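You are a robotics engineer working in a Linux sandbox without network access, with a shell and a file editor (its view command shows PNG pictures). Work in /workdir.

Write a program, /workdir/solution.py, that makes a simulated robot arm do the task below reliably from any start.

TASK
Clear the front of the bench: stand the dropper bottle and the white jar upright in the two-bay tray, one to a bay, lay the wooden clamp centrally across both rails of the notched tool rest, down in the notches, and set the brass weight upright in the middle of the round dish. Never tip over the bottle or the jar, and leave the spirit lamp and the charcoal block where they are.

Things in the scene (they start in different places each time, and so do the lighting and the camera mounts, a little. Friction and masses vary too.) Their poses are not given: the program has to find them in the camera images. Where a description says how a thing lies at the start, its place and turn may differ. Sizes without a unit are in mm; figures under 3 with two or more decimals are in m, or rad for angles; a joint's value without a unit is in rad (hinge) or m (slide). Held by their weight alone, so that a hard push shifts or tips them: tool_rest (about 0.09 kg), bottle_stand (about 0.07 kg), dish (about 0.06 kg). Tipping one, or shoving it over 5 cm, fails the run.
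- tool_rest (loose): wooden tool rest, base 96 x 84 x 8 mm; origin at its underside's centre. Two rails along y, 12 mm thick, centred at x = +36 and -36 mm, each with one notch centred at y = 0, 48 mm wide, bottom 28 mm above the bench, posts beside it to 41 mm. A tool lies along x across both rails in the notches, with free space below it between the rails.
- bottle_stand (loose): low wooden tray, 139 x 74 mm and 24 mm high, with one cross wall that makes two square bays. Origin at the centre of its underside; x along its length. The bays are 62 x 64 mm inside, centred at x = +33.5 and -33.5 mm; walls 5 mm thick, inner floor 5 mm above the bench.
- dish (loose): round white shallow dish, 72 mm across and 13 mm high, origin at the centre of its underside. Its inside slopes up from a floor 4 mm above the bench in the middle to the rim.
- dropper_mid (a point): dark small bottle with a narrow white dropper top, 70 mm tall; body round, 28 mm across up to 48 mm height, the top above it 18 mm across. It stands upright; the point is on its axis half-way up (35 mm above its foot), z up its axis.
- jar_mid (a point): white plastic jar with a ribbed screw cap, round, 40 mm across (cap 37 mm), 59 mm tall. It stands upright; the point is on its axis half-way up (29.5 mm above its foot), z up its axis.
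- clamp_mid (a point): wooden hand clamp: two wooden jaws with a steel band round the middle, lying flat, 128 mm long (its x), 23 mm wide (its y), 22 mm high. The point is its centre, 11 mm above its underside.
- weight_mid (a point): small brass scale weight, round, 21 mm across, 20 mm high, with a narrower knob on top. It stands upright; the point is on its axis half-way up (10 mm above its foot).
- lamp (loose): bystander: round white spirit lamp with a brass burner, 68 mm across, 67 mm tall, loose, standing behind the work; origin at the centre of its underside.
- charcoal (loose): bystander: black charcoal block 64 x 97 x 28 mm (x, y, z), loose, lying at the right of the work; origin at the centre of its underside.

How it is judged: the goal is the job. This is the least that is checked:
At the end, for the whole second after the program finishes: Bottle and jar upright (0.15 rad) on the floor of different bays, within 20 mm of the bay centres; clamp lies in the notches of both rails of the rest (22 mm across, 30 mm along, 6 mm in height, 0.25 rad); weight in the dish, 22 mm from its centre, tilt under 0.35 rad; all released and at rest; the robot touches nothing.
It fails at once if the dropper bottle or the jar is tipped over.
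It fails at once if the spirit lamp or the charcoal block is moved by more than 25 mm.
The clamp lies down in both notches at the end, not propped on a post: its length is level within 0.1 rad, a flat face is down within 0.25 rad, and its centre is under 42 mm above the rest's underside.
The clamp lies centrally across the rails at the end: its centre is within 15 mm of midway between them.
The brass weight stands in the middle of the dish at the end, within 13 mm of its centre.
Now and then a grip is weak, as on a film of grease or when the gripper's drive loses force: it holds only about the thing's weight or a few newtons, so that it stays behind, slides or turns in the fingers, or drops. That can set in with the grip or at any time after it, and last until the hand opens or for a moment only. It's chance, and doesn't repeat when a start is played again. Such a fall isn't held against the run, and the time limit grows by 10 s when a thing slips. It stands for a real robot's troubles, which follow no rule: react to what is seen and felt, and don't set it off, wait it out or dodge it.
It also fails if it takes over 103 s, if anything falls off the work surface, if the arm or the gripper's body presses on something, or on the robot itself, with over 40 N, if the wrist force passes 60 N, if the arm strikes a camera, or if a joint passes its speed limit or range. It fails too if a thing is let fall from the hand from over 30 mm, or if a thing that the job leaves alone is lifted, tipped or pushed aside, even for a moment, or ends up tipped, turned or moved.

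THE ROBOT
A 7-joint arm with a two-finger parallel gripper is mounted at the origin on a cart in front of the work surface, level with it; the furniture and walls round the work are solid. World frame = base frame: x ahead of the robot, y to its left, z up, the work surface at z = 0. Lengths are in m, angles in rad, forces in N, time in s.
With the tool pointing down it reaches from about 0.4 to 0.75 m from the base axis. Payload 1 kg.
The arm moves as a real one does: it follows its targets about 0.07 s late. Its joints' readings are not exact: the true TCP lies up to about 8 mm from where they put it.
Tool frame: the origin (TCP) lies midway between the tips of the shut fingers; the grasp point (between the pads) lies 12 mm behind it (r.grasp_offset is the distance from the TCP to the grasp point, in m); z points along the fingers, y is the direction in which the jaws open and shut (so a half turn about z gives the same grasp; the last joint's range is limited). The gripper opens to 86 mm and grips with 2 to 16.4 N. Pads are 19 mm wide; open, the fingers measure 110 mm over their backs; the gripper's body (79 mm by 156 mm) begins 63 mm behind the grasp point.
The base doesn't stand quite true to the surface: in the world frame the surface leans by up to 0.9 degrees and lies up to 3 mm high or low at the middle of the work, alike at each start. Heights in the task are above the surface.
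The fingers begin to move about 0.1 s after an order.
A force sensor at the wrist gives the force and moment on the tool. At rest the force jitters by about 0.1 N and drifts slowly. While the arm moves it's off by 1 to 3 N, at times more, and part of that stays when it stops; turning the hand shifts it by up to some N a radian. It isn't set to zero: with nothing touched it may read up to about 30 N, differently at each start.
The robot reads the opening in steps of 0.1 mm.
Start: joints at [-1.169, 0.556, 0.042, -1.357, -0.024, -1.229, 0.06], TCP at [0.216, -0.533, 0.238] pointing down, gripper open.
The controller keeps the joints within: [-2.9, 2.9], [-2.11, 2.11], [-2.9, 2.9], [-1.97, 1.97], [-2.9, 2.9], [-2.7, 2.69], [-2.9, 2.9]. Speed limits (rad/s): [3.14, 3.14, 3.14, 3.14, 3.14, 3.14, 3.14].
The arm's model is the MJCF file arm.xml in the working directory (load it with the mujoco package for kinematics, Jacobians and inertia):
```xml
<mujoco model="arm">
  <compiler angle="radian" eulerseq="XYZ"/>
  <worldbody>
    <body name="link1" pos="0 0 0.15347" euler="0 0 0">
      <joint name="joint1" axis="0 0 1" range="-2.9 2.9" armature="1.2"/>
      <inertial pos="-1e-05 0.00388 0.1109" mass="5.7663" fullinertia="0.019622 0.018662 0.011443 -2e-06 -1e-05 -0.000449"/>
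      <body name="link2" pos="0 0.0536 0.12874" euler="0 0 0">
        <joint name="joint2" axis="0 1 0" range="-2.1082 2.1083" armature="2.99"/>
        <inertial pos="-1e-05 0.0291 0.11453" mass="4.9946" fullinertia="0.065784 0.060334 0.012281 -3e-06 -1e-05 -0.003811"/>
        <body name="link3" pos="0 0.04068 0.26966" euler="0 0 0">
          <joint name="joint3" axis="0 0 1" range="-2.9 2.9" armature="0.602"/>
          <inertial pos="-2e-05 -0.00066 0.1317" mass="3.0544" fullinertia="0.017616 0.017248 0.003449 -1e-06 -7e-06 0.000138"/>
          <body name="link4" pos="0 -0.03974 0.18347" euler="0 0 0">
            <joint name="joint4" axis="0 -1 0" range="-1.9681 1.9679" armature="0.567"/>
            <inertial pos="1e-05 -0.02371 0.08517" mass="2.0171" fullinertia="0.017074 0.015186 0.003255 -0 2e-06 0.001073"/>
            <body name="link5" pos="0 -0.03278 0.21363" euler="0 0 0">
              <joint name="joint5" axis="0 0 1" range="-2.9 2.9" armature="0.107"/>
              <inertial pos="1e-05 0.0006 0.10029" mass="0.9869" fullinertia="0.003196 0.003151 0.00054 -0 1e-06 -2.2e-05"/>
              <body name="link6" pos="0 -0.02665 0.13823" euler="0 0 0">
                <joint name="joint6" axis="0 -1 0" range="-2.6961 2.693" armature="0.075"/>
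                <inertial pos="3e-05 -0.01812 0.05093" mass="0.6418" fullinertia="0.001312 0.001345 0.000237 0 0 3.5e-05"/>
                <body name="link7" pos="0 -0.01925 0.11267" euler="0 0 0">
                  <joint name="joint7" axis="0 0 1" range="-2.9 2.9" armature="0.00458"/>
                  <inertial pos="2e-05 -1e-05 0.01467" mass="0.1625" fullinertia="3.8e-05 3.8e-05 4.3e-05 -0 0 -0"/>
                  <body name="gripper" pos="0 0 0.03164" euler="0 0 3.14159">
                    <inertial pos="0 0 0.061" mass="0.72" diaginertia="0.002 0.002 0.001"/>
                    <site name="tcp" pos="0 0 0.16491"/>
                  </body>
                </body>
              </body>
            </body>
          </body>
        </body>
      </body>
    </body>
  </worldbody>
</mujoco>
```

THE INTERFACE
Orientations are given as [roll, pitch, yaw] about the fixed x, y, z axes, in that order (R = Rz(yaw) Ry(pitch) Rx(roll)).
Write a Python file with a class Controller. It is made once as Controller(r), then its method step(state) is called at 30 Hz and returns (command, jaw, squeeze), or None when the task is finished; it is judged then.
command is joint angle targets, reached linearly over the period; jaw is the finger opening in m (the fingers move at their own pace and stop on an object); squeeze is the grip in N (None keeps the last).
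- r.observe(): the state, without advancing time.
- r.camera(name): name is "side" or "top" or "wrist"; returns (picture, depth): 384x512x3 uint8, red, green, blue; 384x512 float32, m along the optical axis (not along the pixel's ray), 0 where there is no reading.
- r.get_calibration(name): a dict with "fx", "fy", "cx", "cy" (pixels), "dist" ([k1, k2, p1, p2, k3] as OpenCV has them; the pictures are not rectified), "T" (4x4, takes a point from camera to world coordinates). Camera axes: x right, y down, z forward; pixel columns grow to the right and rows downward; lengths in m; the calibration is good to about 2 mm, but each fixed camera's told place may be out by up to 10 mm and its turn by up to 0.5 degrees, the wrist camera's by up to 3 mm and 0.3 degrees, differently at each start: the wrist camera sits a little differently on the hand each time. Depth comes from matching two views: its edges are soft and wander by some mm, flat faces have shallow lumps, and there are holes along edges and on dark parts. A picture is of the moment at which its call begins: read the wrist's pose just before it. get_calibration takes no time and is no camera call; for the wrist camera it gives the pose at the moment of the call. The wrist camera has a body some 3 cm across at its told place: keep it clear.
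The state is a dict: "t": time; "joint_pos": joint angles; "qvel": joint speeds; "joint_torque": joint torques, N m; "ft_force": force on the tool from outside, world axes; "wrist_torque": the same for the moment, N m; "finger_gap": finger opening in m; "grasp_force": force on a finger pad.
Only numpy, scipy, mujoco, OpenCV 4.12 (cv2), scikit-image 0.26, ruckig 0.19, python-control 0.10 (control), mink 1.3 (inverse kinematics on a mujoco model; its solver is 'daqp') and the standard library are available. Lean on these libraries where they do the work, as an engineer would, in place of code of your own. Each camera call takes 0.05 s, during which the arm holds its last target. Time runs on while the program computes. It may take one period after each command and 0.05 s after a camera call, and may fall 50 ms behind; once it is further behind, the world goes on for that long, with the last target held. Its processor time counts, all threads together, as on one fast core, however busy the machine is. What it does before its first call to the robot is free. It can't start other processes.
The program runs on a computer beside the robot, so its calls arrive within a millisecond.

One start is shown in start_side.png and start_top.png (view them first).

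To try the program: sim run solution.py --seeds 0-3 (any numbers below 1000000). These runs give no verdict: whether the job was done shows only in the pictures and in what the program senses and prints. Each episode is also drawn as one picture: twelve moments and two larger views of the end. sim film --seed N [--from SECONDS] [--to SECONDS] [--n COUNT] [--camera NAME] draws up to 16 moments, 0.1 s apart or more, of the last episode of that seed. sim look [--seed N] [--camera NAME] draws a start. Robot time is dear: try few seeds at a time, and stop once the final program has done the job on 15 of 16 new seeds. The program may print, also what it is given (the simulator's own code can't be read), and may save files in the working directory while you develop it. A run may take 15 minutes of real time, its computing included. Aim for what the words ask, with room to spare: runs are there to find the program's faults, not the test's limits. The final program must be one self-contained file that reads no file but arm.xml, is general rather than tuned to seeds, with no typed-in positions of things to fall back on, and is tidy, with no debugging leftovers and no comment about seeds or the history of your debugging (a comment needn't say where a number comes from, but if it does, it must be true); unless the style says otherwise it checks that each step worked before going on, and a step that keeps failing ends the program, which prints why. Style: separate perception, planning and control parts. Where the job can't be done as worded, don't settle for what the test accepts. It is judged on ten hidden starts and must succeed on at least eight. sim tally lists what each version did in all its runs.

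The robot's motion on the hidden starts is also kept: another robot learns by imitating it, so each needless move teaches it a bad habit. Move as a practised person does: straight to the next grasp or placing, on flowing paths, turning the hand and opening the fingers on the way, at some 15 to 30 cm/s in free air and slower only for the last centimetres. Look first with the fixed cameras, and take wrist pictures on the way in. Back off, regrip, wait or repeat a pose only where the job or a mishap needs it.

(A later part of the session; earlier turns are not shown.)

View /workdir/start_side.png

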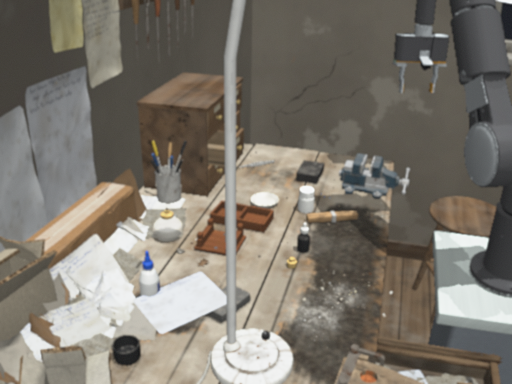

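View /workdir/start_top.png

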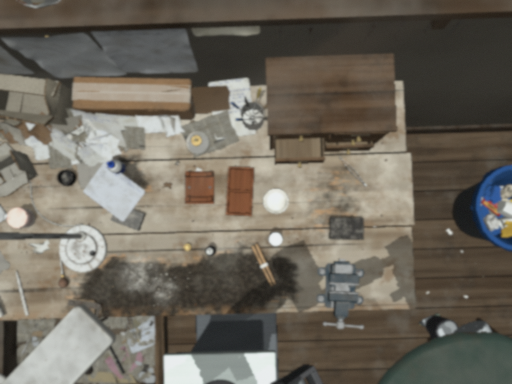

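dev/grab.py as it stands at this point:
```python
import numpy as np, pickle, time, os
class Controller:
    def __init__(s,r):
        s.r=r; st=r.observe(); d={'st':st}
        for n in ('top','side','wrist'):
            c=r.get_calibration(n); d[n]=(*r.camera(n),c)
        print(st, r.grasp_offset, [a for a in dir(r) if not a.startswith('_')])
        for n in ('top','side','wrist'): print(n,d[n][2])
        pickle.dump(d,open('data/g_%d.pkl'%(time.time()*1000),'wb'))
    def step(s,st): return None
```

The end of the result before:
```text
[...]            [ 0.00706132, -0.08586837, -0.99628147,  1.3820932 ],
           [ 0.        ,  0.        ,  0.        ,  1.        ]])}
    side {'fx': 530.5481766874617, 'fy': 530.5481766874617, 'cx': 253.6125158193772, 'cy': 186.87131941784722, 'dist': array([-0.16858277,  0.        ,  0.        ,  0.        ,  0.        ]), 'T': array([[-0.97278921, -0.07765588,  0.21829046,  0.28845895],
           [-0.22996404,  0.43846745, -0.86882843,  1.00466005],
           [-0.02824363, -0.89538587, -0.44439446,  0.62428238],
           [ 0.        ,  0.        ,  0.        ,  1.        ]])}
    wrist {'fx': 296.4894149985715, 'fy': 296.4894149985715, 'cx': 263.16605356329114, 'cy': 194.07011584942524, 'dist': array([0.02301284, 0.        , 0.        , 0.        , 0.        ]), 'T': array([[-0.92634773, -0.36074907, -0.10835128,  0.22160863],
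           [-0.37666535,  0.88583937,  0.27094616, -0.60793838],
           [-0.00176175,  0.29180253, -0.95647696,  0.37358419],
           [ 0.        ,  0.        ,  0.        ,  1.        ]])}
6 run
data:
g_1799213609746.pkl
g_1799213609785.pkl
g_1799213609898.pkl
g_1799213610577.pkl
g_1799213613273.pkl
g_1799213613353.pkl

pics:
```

```bash
cd /workdir; cat > dev/v.py <<'E'
import pickle,glob,numpy as np,cv2
def cloud(im,d,c):
    v,u=np.mgrid[:384,:512]
    K=np.array([[c['fx'],0,c['cx']],[0,c['fy'],c['cy']],[0,0,1]])
    n=cv2.undistortPoints(np.stack([u,v],-1).reshape(-1,1,2).astype(np.float32),K,c['dist']).reshape(384,512,2)
    P=np.dstack([n*d[...,None],d])
    return P@c['T'][:3,:3].T+c['T'][:3,3]
if __name__=='__main__':
  rows=[];rows2=[]
  for f in sorted(glob.glob('data/g_*.pkl')):
    D=pickle.load(open(f,'rb'))
    for nm,box,R in (('top',(130,300,150,390),rows),('side',(140,310,130,370),rows2)):
        im,d,c=D[nm]; P=cloud(im,d,c)
        h=cv2.applyColorMap(np.clip((P[...,2]+.015)/.09*255,0,255).astype(np.uint8),cv2.COLORMAP_TURBO); h[d==0]=0
        a,b,c_,e=box
        R.append(cv2.resize(np.hstack([im[a:b,c_:e,::-1],h[a:b,c_:e]]),None,fx=3,fy=3,interpolation=cv2.INTER_NEAREST))
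  cv2.imwrite('pics/t0.png',np.vstack(rows[:3]));cv2.imwrite('pics/t1.png',np.vstack(rows[3:]));cv2.imwrite('pics/s0.png',np.vstack(rows2[:3]))
  cv2.imwrite('pics/w.png',D['wrist'][0][...,::-1])
E
python dev/v.py
```

View /workdir/pics/t0.png

View /workdir/pics/t1.png

View /workdir/pics/s0.png

View /workdir/pics/w.png

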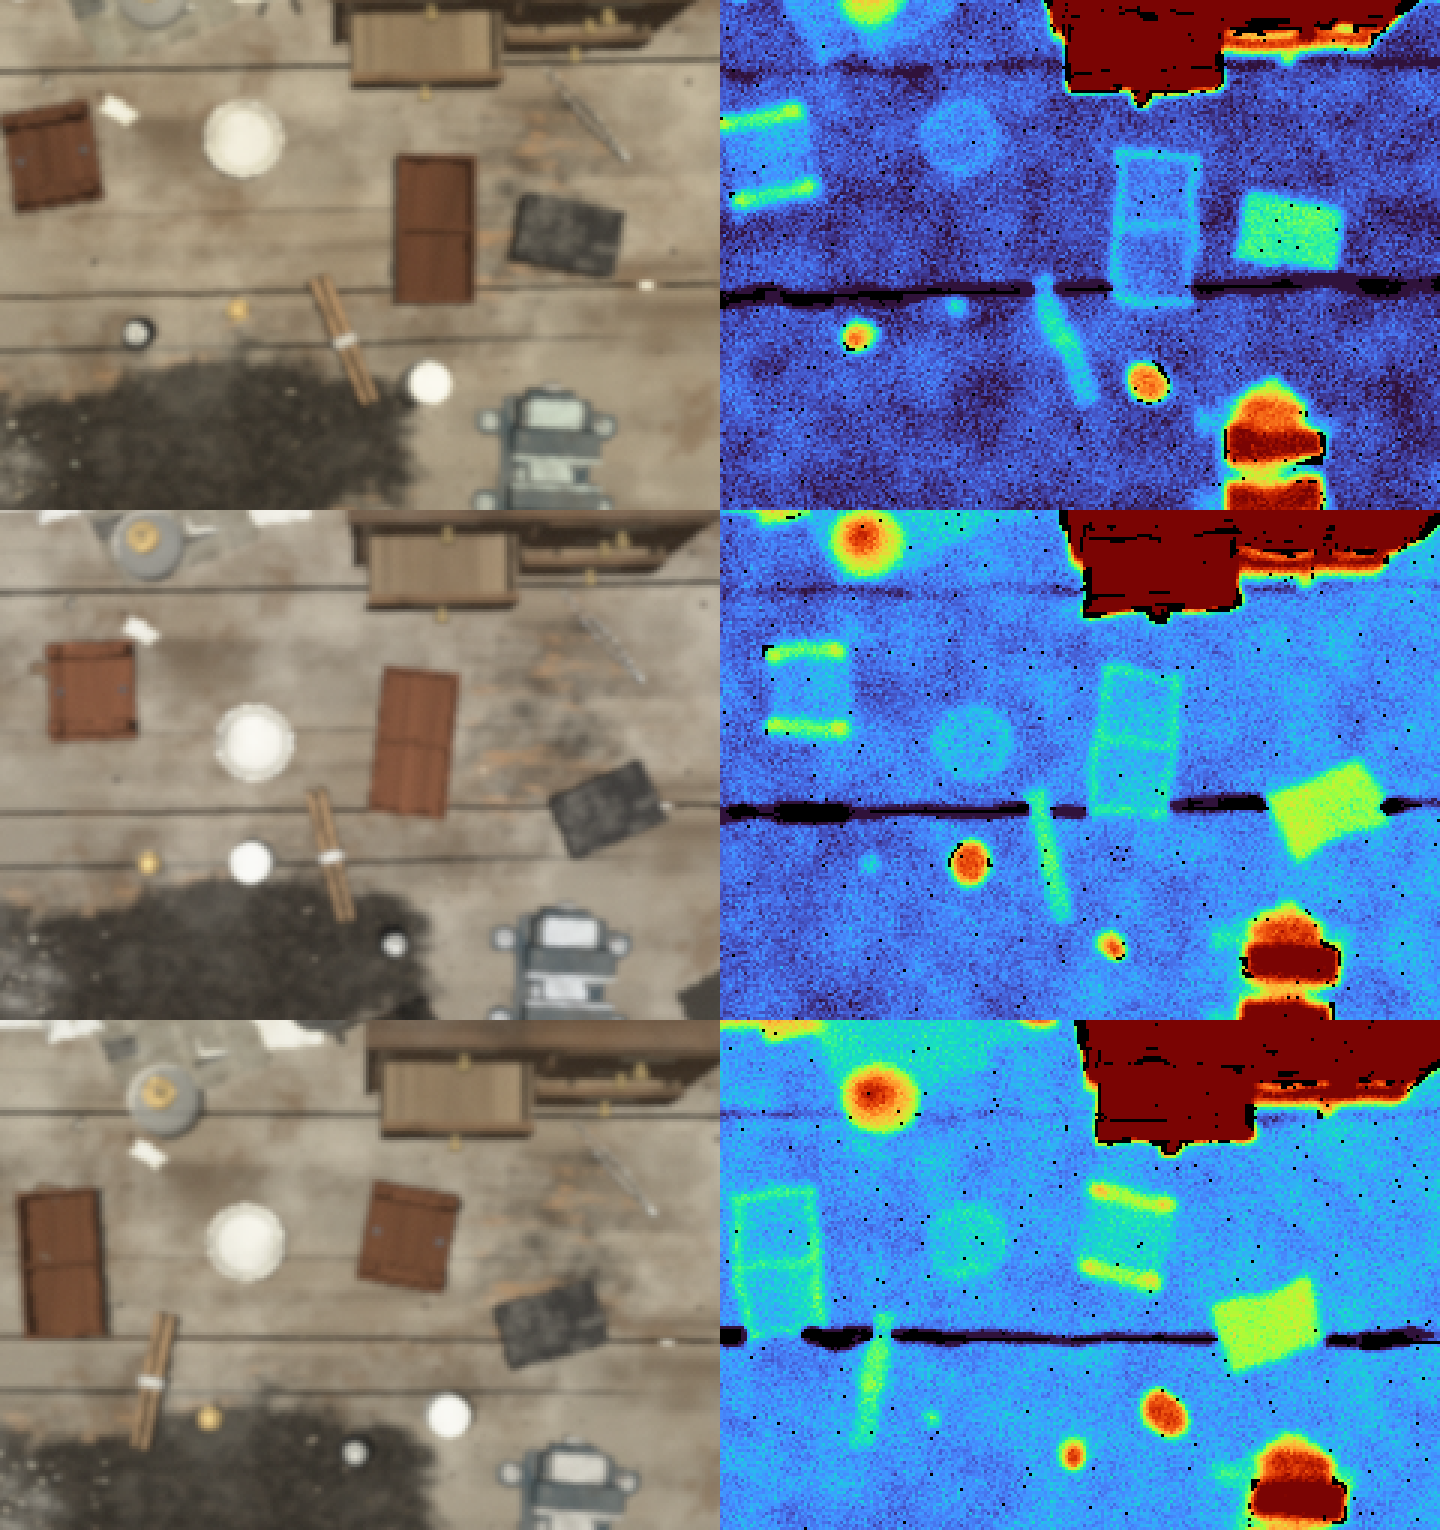

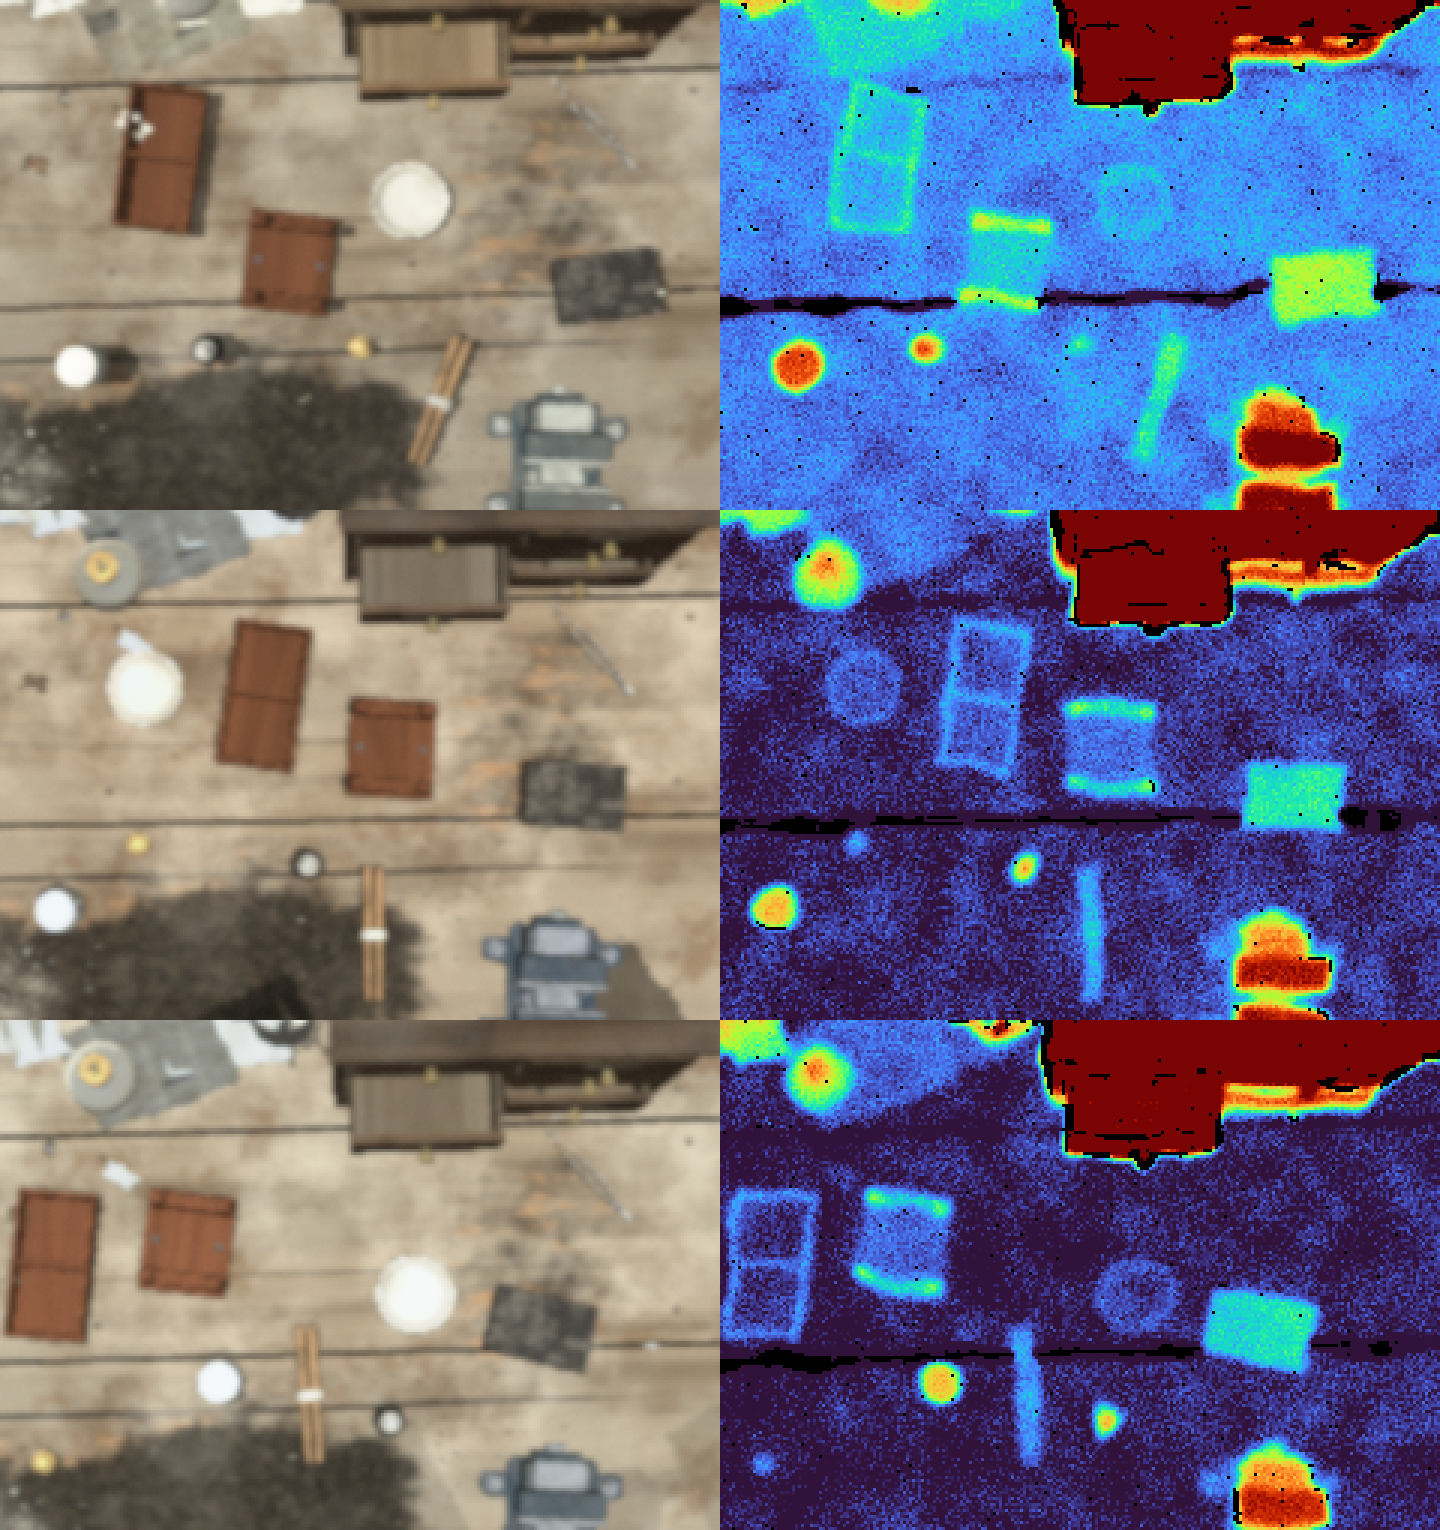

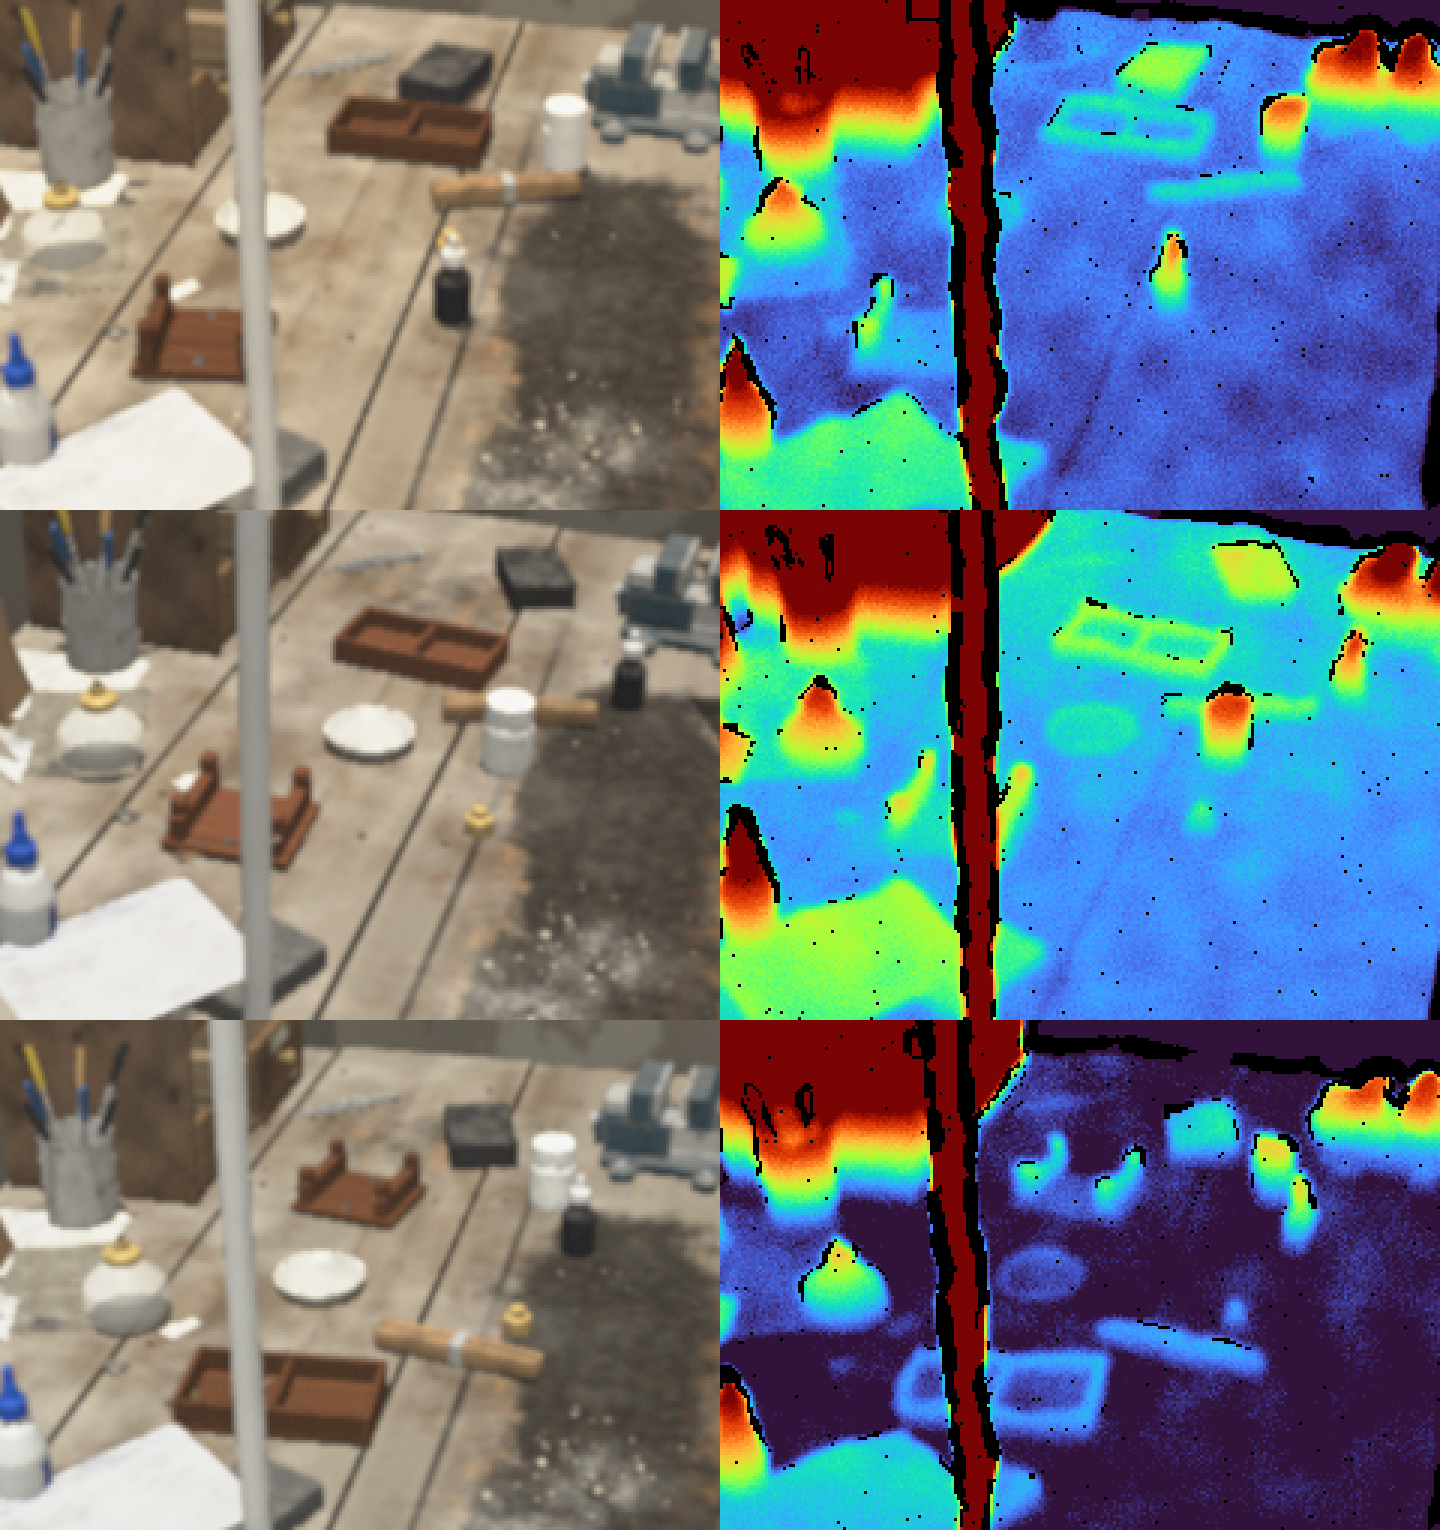

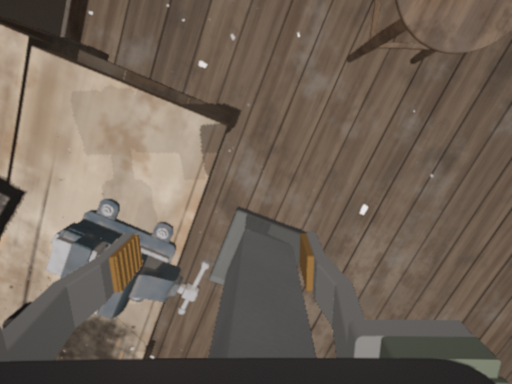

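```bash
cd /workdir; cat > dev/v2.py <<'E'
import pickle,glob,numpy as np,cv2,sys
sys.path.insert(0,'dev')
from v import cloud
import mujoco
np.set_printoptions(precision=4,suppress=True)
D=pickle.load(open(sorted(glob.glob('data/g_*.pkl'))[3],'rb'))
H=np.full((250,350),-.02)
for nm in('top','side'):
    im,d,c=D[nm];P=cloud(im,d,c)[d>0]
    i=((1.0-P[:,0])/.004).astype(int);j=((.7-P[:,1])/.004).astype(int);k=(i>=0)&(i<250)&(j>=0)&(j<350)
    np.maximum.at(H,(i[k],j[k]),P[k,2])
h=cv2.resize(cv2.applyColorMap(np.clip((H+.02)/.42*255,0,255).astype(np.uint8),cv2.COLORMAP_TURBO),None,fx=4,fy=4,interpolation=0)
for x in range(0,1000,100): cv2.line(h,(0,x),(1400,x),(255,255,255),1);cv2.putText(h,'%.1f'%(1-x/1000),(0,x+14),0,.5,(255,255,255))
for y in range(0,1400,100): cv2.line(h,(y,0),(y,1000),(255,255,255),1);cv2.putText(h,'%.1f'%(.7-y/1000),(y,990),0,.5,(255,255,255))
cv2.imwrite('pics/map.png',h)
for x,y in((.72,-.22),(.8,-.3),(.33,-.34),(.38,-.34),(.8,-.08)):
    i=int((1-x)/.004);j=int((.7-y)/.004);print(x,y,H[i-8:i+8,j-8:j+8].max())
m=mujoco.MjModel.from_xml_path('arm.xml');dd=mujoco.MjData(m);dd.qpos[:]=D['st']['joint_pos'];mujoco.mj_forward(m,dd)
T=np.eye(4);T[:3,:3]=dd.site_xmat[0].reshape(3,3);T[:3,3]=dd.site_xpos[0];print(T);X=np.linalg.inv(T)@D['wrist'][2]['T'];print(X)
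print(dd.xpos)
im,d,c=D['wrist'];c=dict(c,T=X);P=cloud(im,d,c)
z=cv2.applyColorMap(np.clip((P[...,2]+.12)/.14*255,0,255).astype(np.uint8),cv2.COLORMAP_TURBO);z[d==0]=0
cv2.imwrite('pics/w.png',cv2.resize(np.hstack([im[...,::-1],z]),None,fx=1.6,fy=1.6))
for u,v in((125,260),(307,260),(137,238),(302,237),(60,320),(340,310)):print(u,v,d[v,u],P[v,u])
E
python dev/v2.py
```

View /workdir/pics/map.png

View /workdir/pics/w.png

```text
0.72 -0.22 0.27812976414610185
0.8 -0.3 0.7595622856394907
0.33 -0.34 0.9761738531879224
0.38 -0.34 0.9761738531879224
0.8 -0.08 0.75940390266728
[[ 0.3762 -0.9265 -0.0054  0.2155]
 [-0.9263 -0.3763  0.0201 -0.5282]
 [-0.0207 -0.0025 -0.9998  0.2288]
 [ 0.      0.      0.      1.    ]]
[[ 0.0004 -0.9623 -0.272   0.0731]
 [ 1.      0.0002  0.0008  0.024 ]
 [-0.0008 -0.272   0.9623 -0.1464]
 [ 0.      0.      0.      1.    ]]
[[ 0.      0.      0.    ]
 [ 0.      0.      0.1535]
 [ 0.0493  0.0209  0.2822]
 [ 0.1434 -0.0965  0.5097]
 [ 0.1459 -0.2041  0.6635]
 [ 0.2027 -0.3981  0.5871]
 [ 0.2346 -0.5261  0.538 ]
 [ 0.2166 -0.5322  0.4253]
 [ 0.2164 -0.5315  0.3937]]
125 260 0.14175168 [ 0.0044 -0.0415 -0.0185]
307 260 0.13640891 [ 0.0069  0.0443 -0.0234]
137 238 0.28217018 [-0.0437 -0.0953  0.1139]
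302 237 1.2270725 [-0.4314  0.1857  0.986 ]
60 320 0.105541274 [ 0.0019 -0.0472 -0.0568]
340 310 0.10152755 [ 0.0075  0.0503 -0.0595]
```

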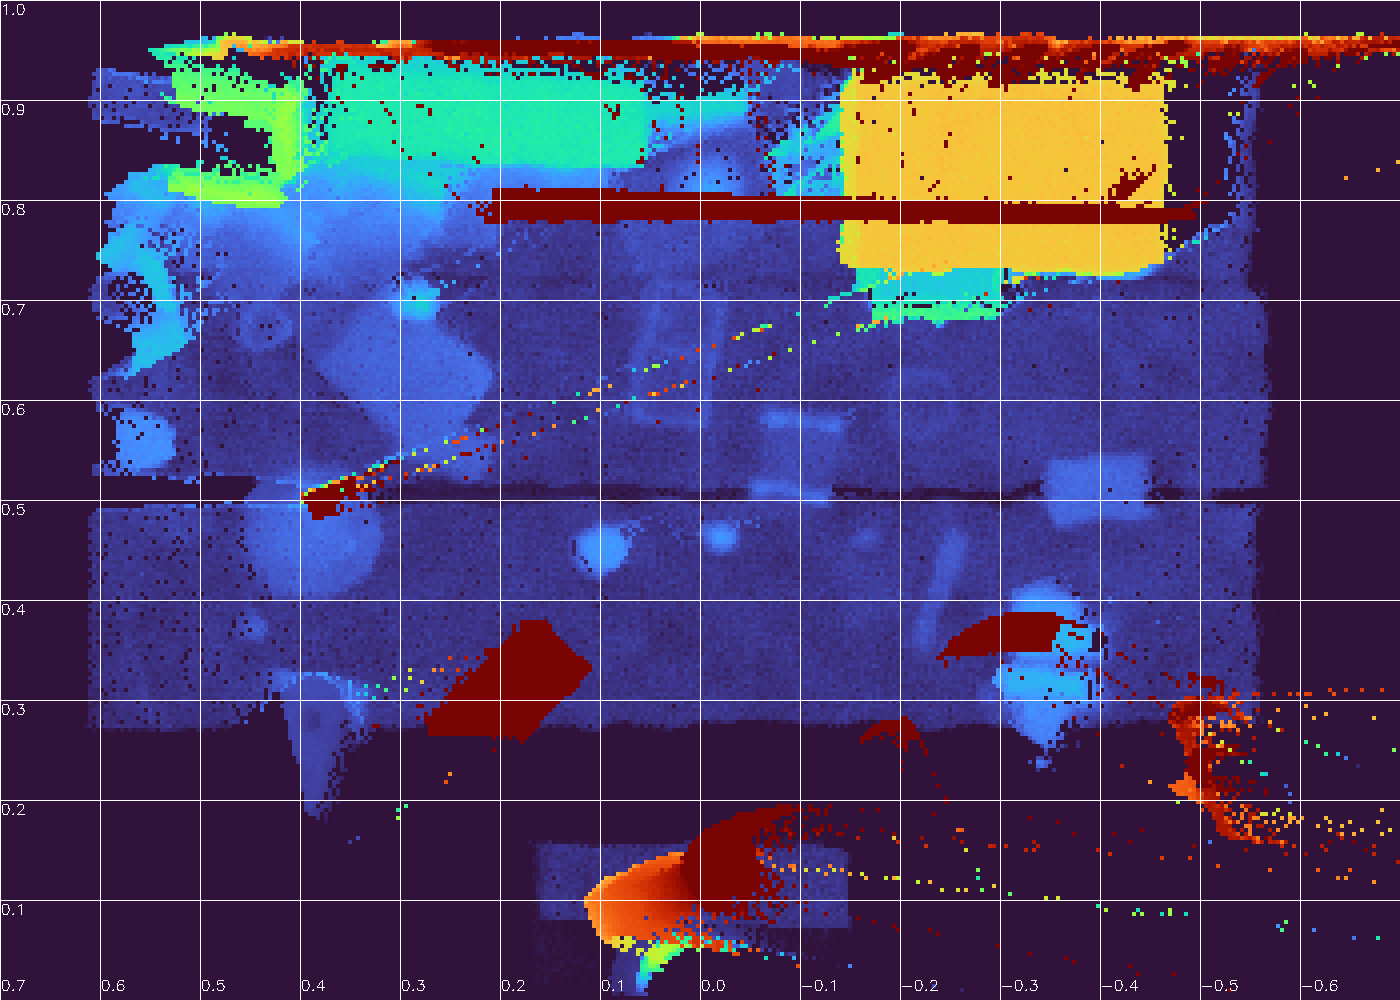

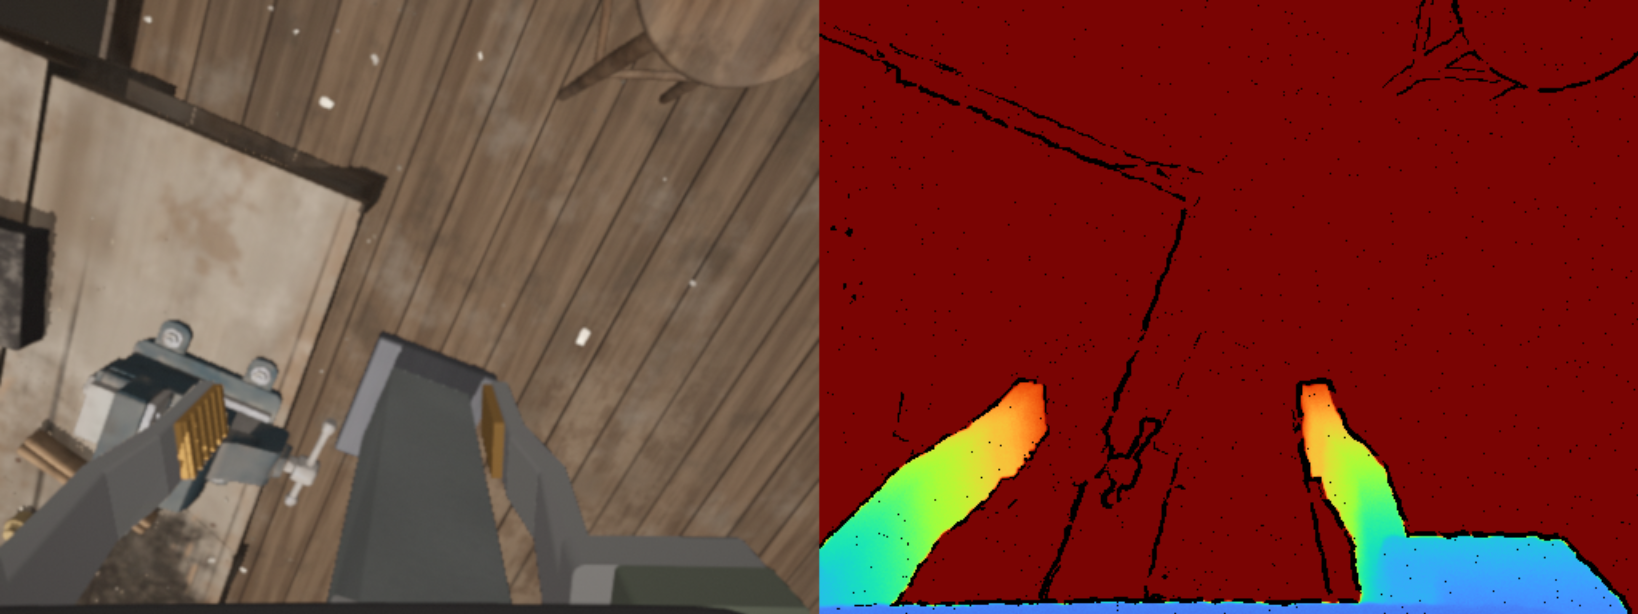

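```bash
cd /workdir; sim run dev/grab.py --seeds 6-19 | grep -c ran; cat > dev/v3.py <<'E'
import pickle,glob,numpy as np,cv2,sys
sys.path.insert(0,'dev')
from v import cloud
T=[]
for f in sorted(glob.glob('data/g_*.pkl')):
    D=pickle.load(open(f,'rb'));im,d,c=D['top']
    x,y=np.meshgrid(np.arange(.8,.3,-.0015),np.arange(.25,-.45,-.0015),indexing='ij')
    P=np.stack([x,y,0*x+.01],-1);Q=(P-c['T'][:3,3])@c['T'][:3,:3]
    o=cv2.remap(im,(Q[...,0]/Q[...,2]*c['fx']+c['cx']).astype('f'),(Q[...,1]/Q[...,2]*c['fy']+c['cy']).astype('f'),1)
    T.append(o[...,::-1])
cv2.imwrite('pics/lay.png',np.vstack([np.hstack(T[i:i+4]) for i in range(0,20,4)]))
P=cloud(*D['top']);k=(D['top'][1]>0)&(abs(P[...,0]-.33)<.06)&(abs(P[...,1]-.18)<.08)&(P[...,2]>.2);print(np.percentile(P[k,2],[1,50,99]))
P=cloud(*D['side']);k=(D['side'][1]>0)&(abs(P[...,0]-.4)<.2)&(abs(P[...,1]-.3)<.15)&(P[...,2]>.2)
for z in np.arange(.2,.8,.05):
    q=P[k&(abs(P[...,2]-z)<.025)];
    if len(q):print(z,np.median(q,0))
E
python dev/v3.py
```

View /workdir/pics/lay.png

```text
14
[0.56122356 0.6144869  0.61788669]
0.2 [0.50161857 0.38881249 0.21331546]
0.25 [0.5008799  0.38740514 0.25341352]
0.3 [0.50103415 0.38867104 0.30061316]
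0.35 [0.50113614 0.38818634 0.35167996]
0.39999999999999997 [0.50093029 0.38701442 0.39963822]
0.44999999999999996 [0.50008846 0.38586937 0.44831988]
0.49999999999999994 [0.49879284 0.38630802 0.5011993 ]
0.5499999999999999 [0.49340848 0.38486592 0.54025827]
```

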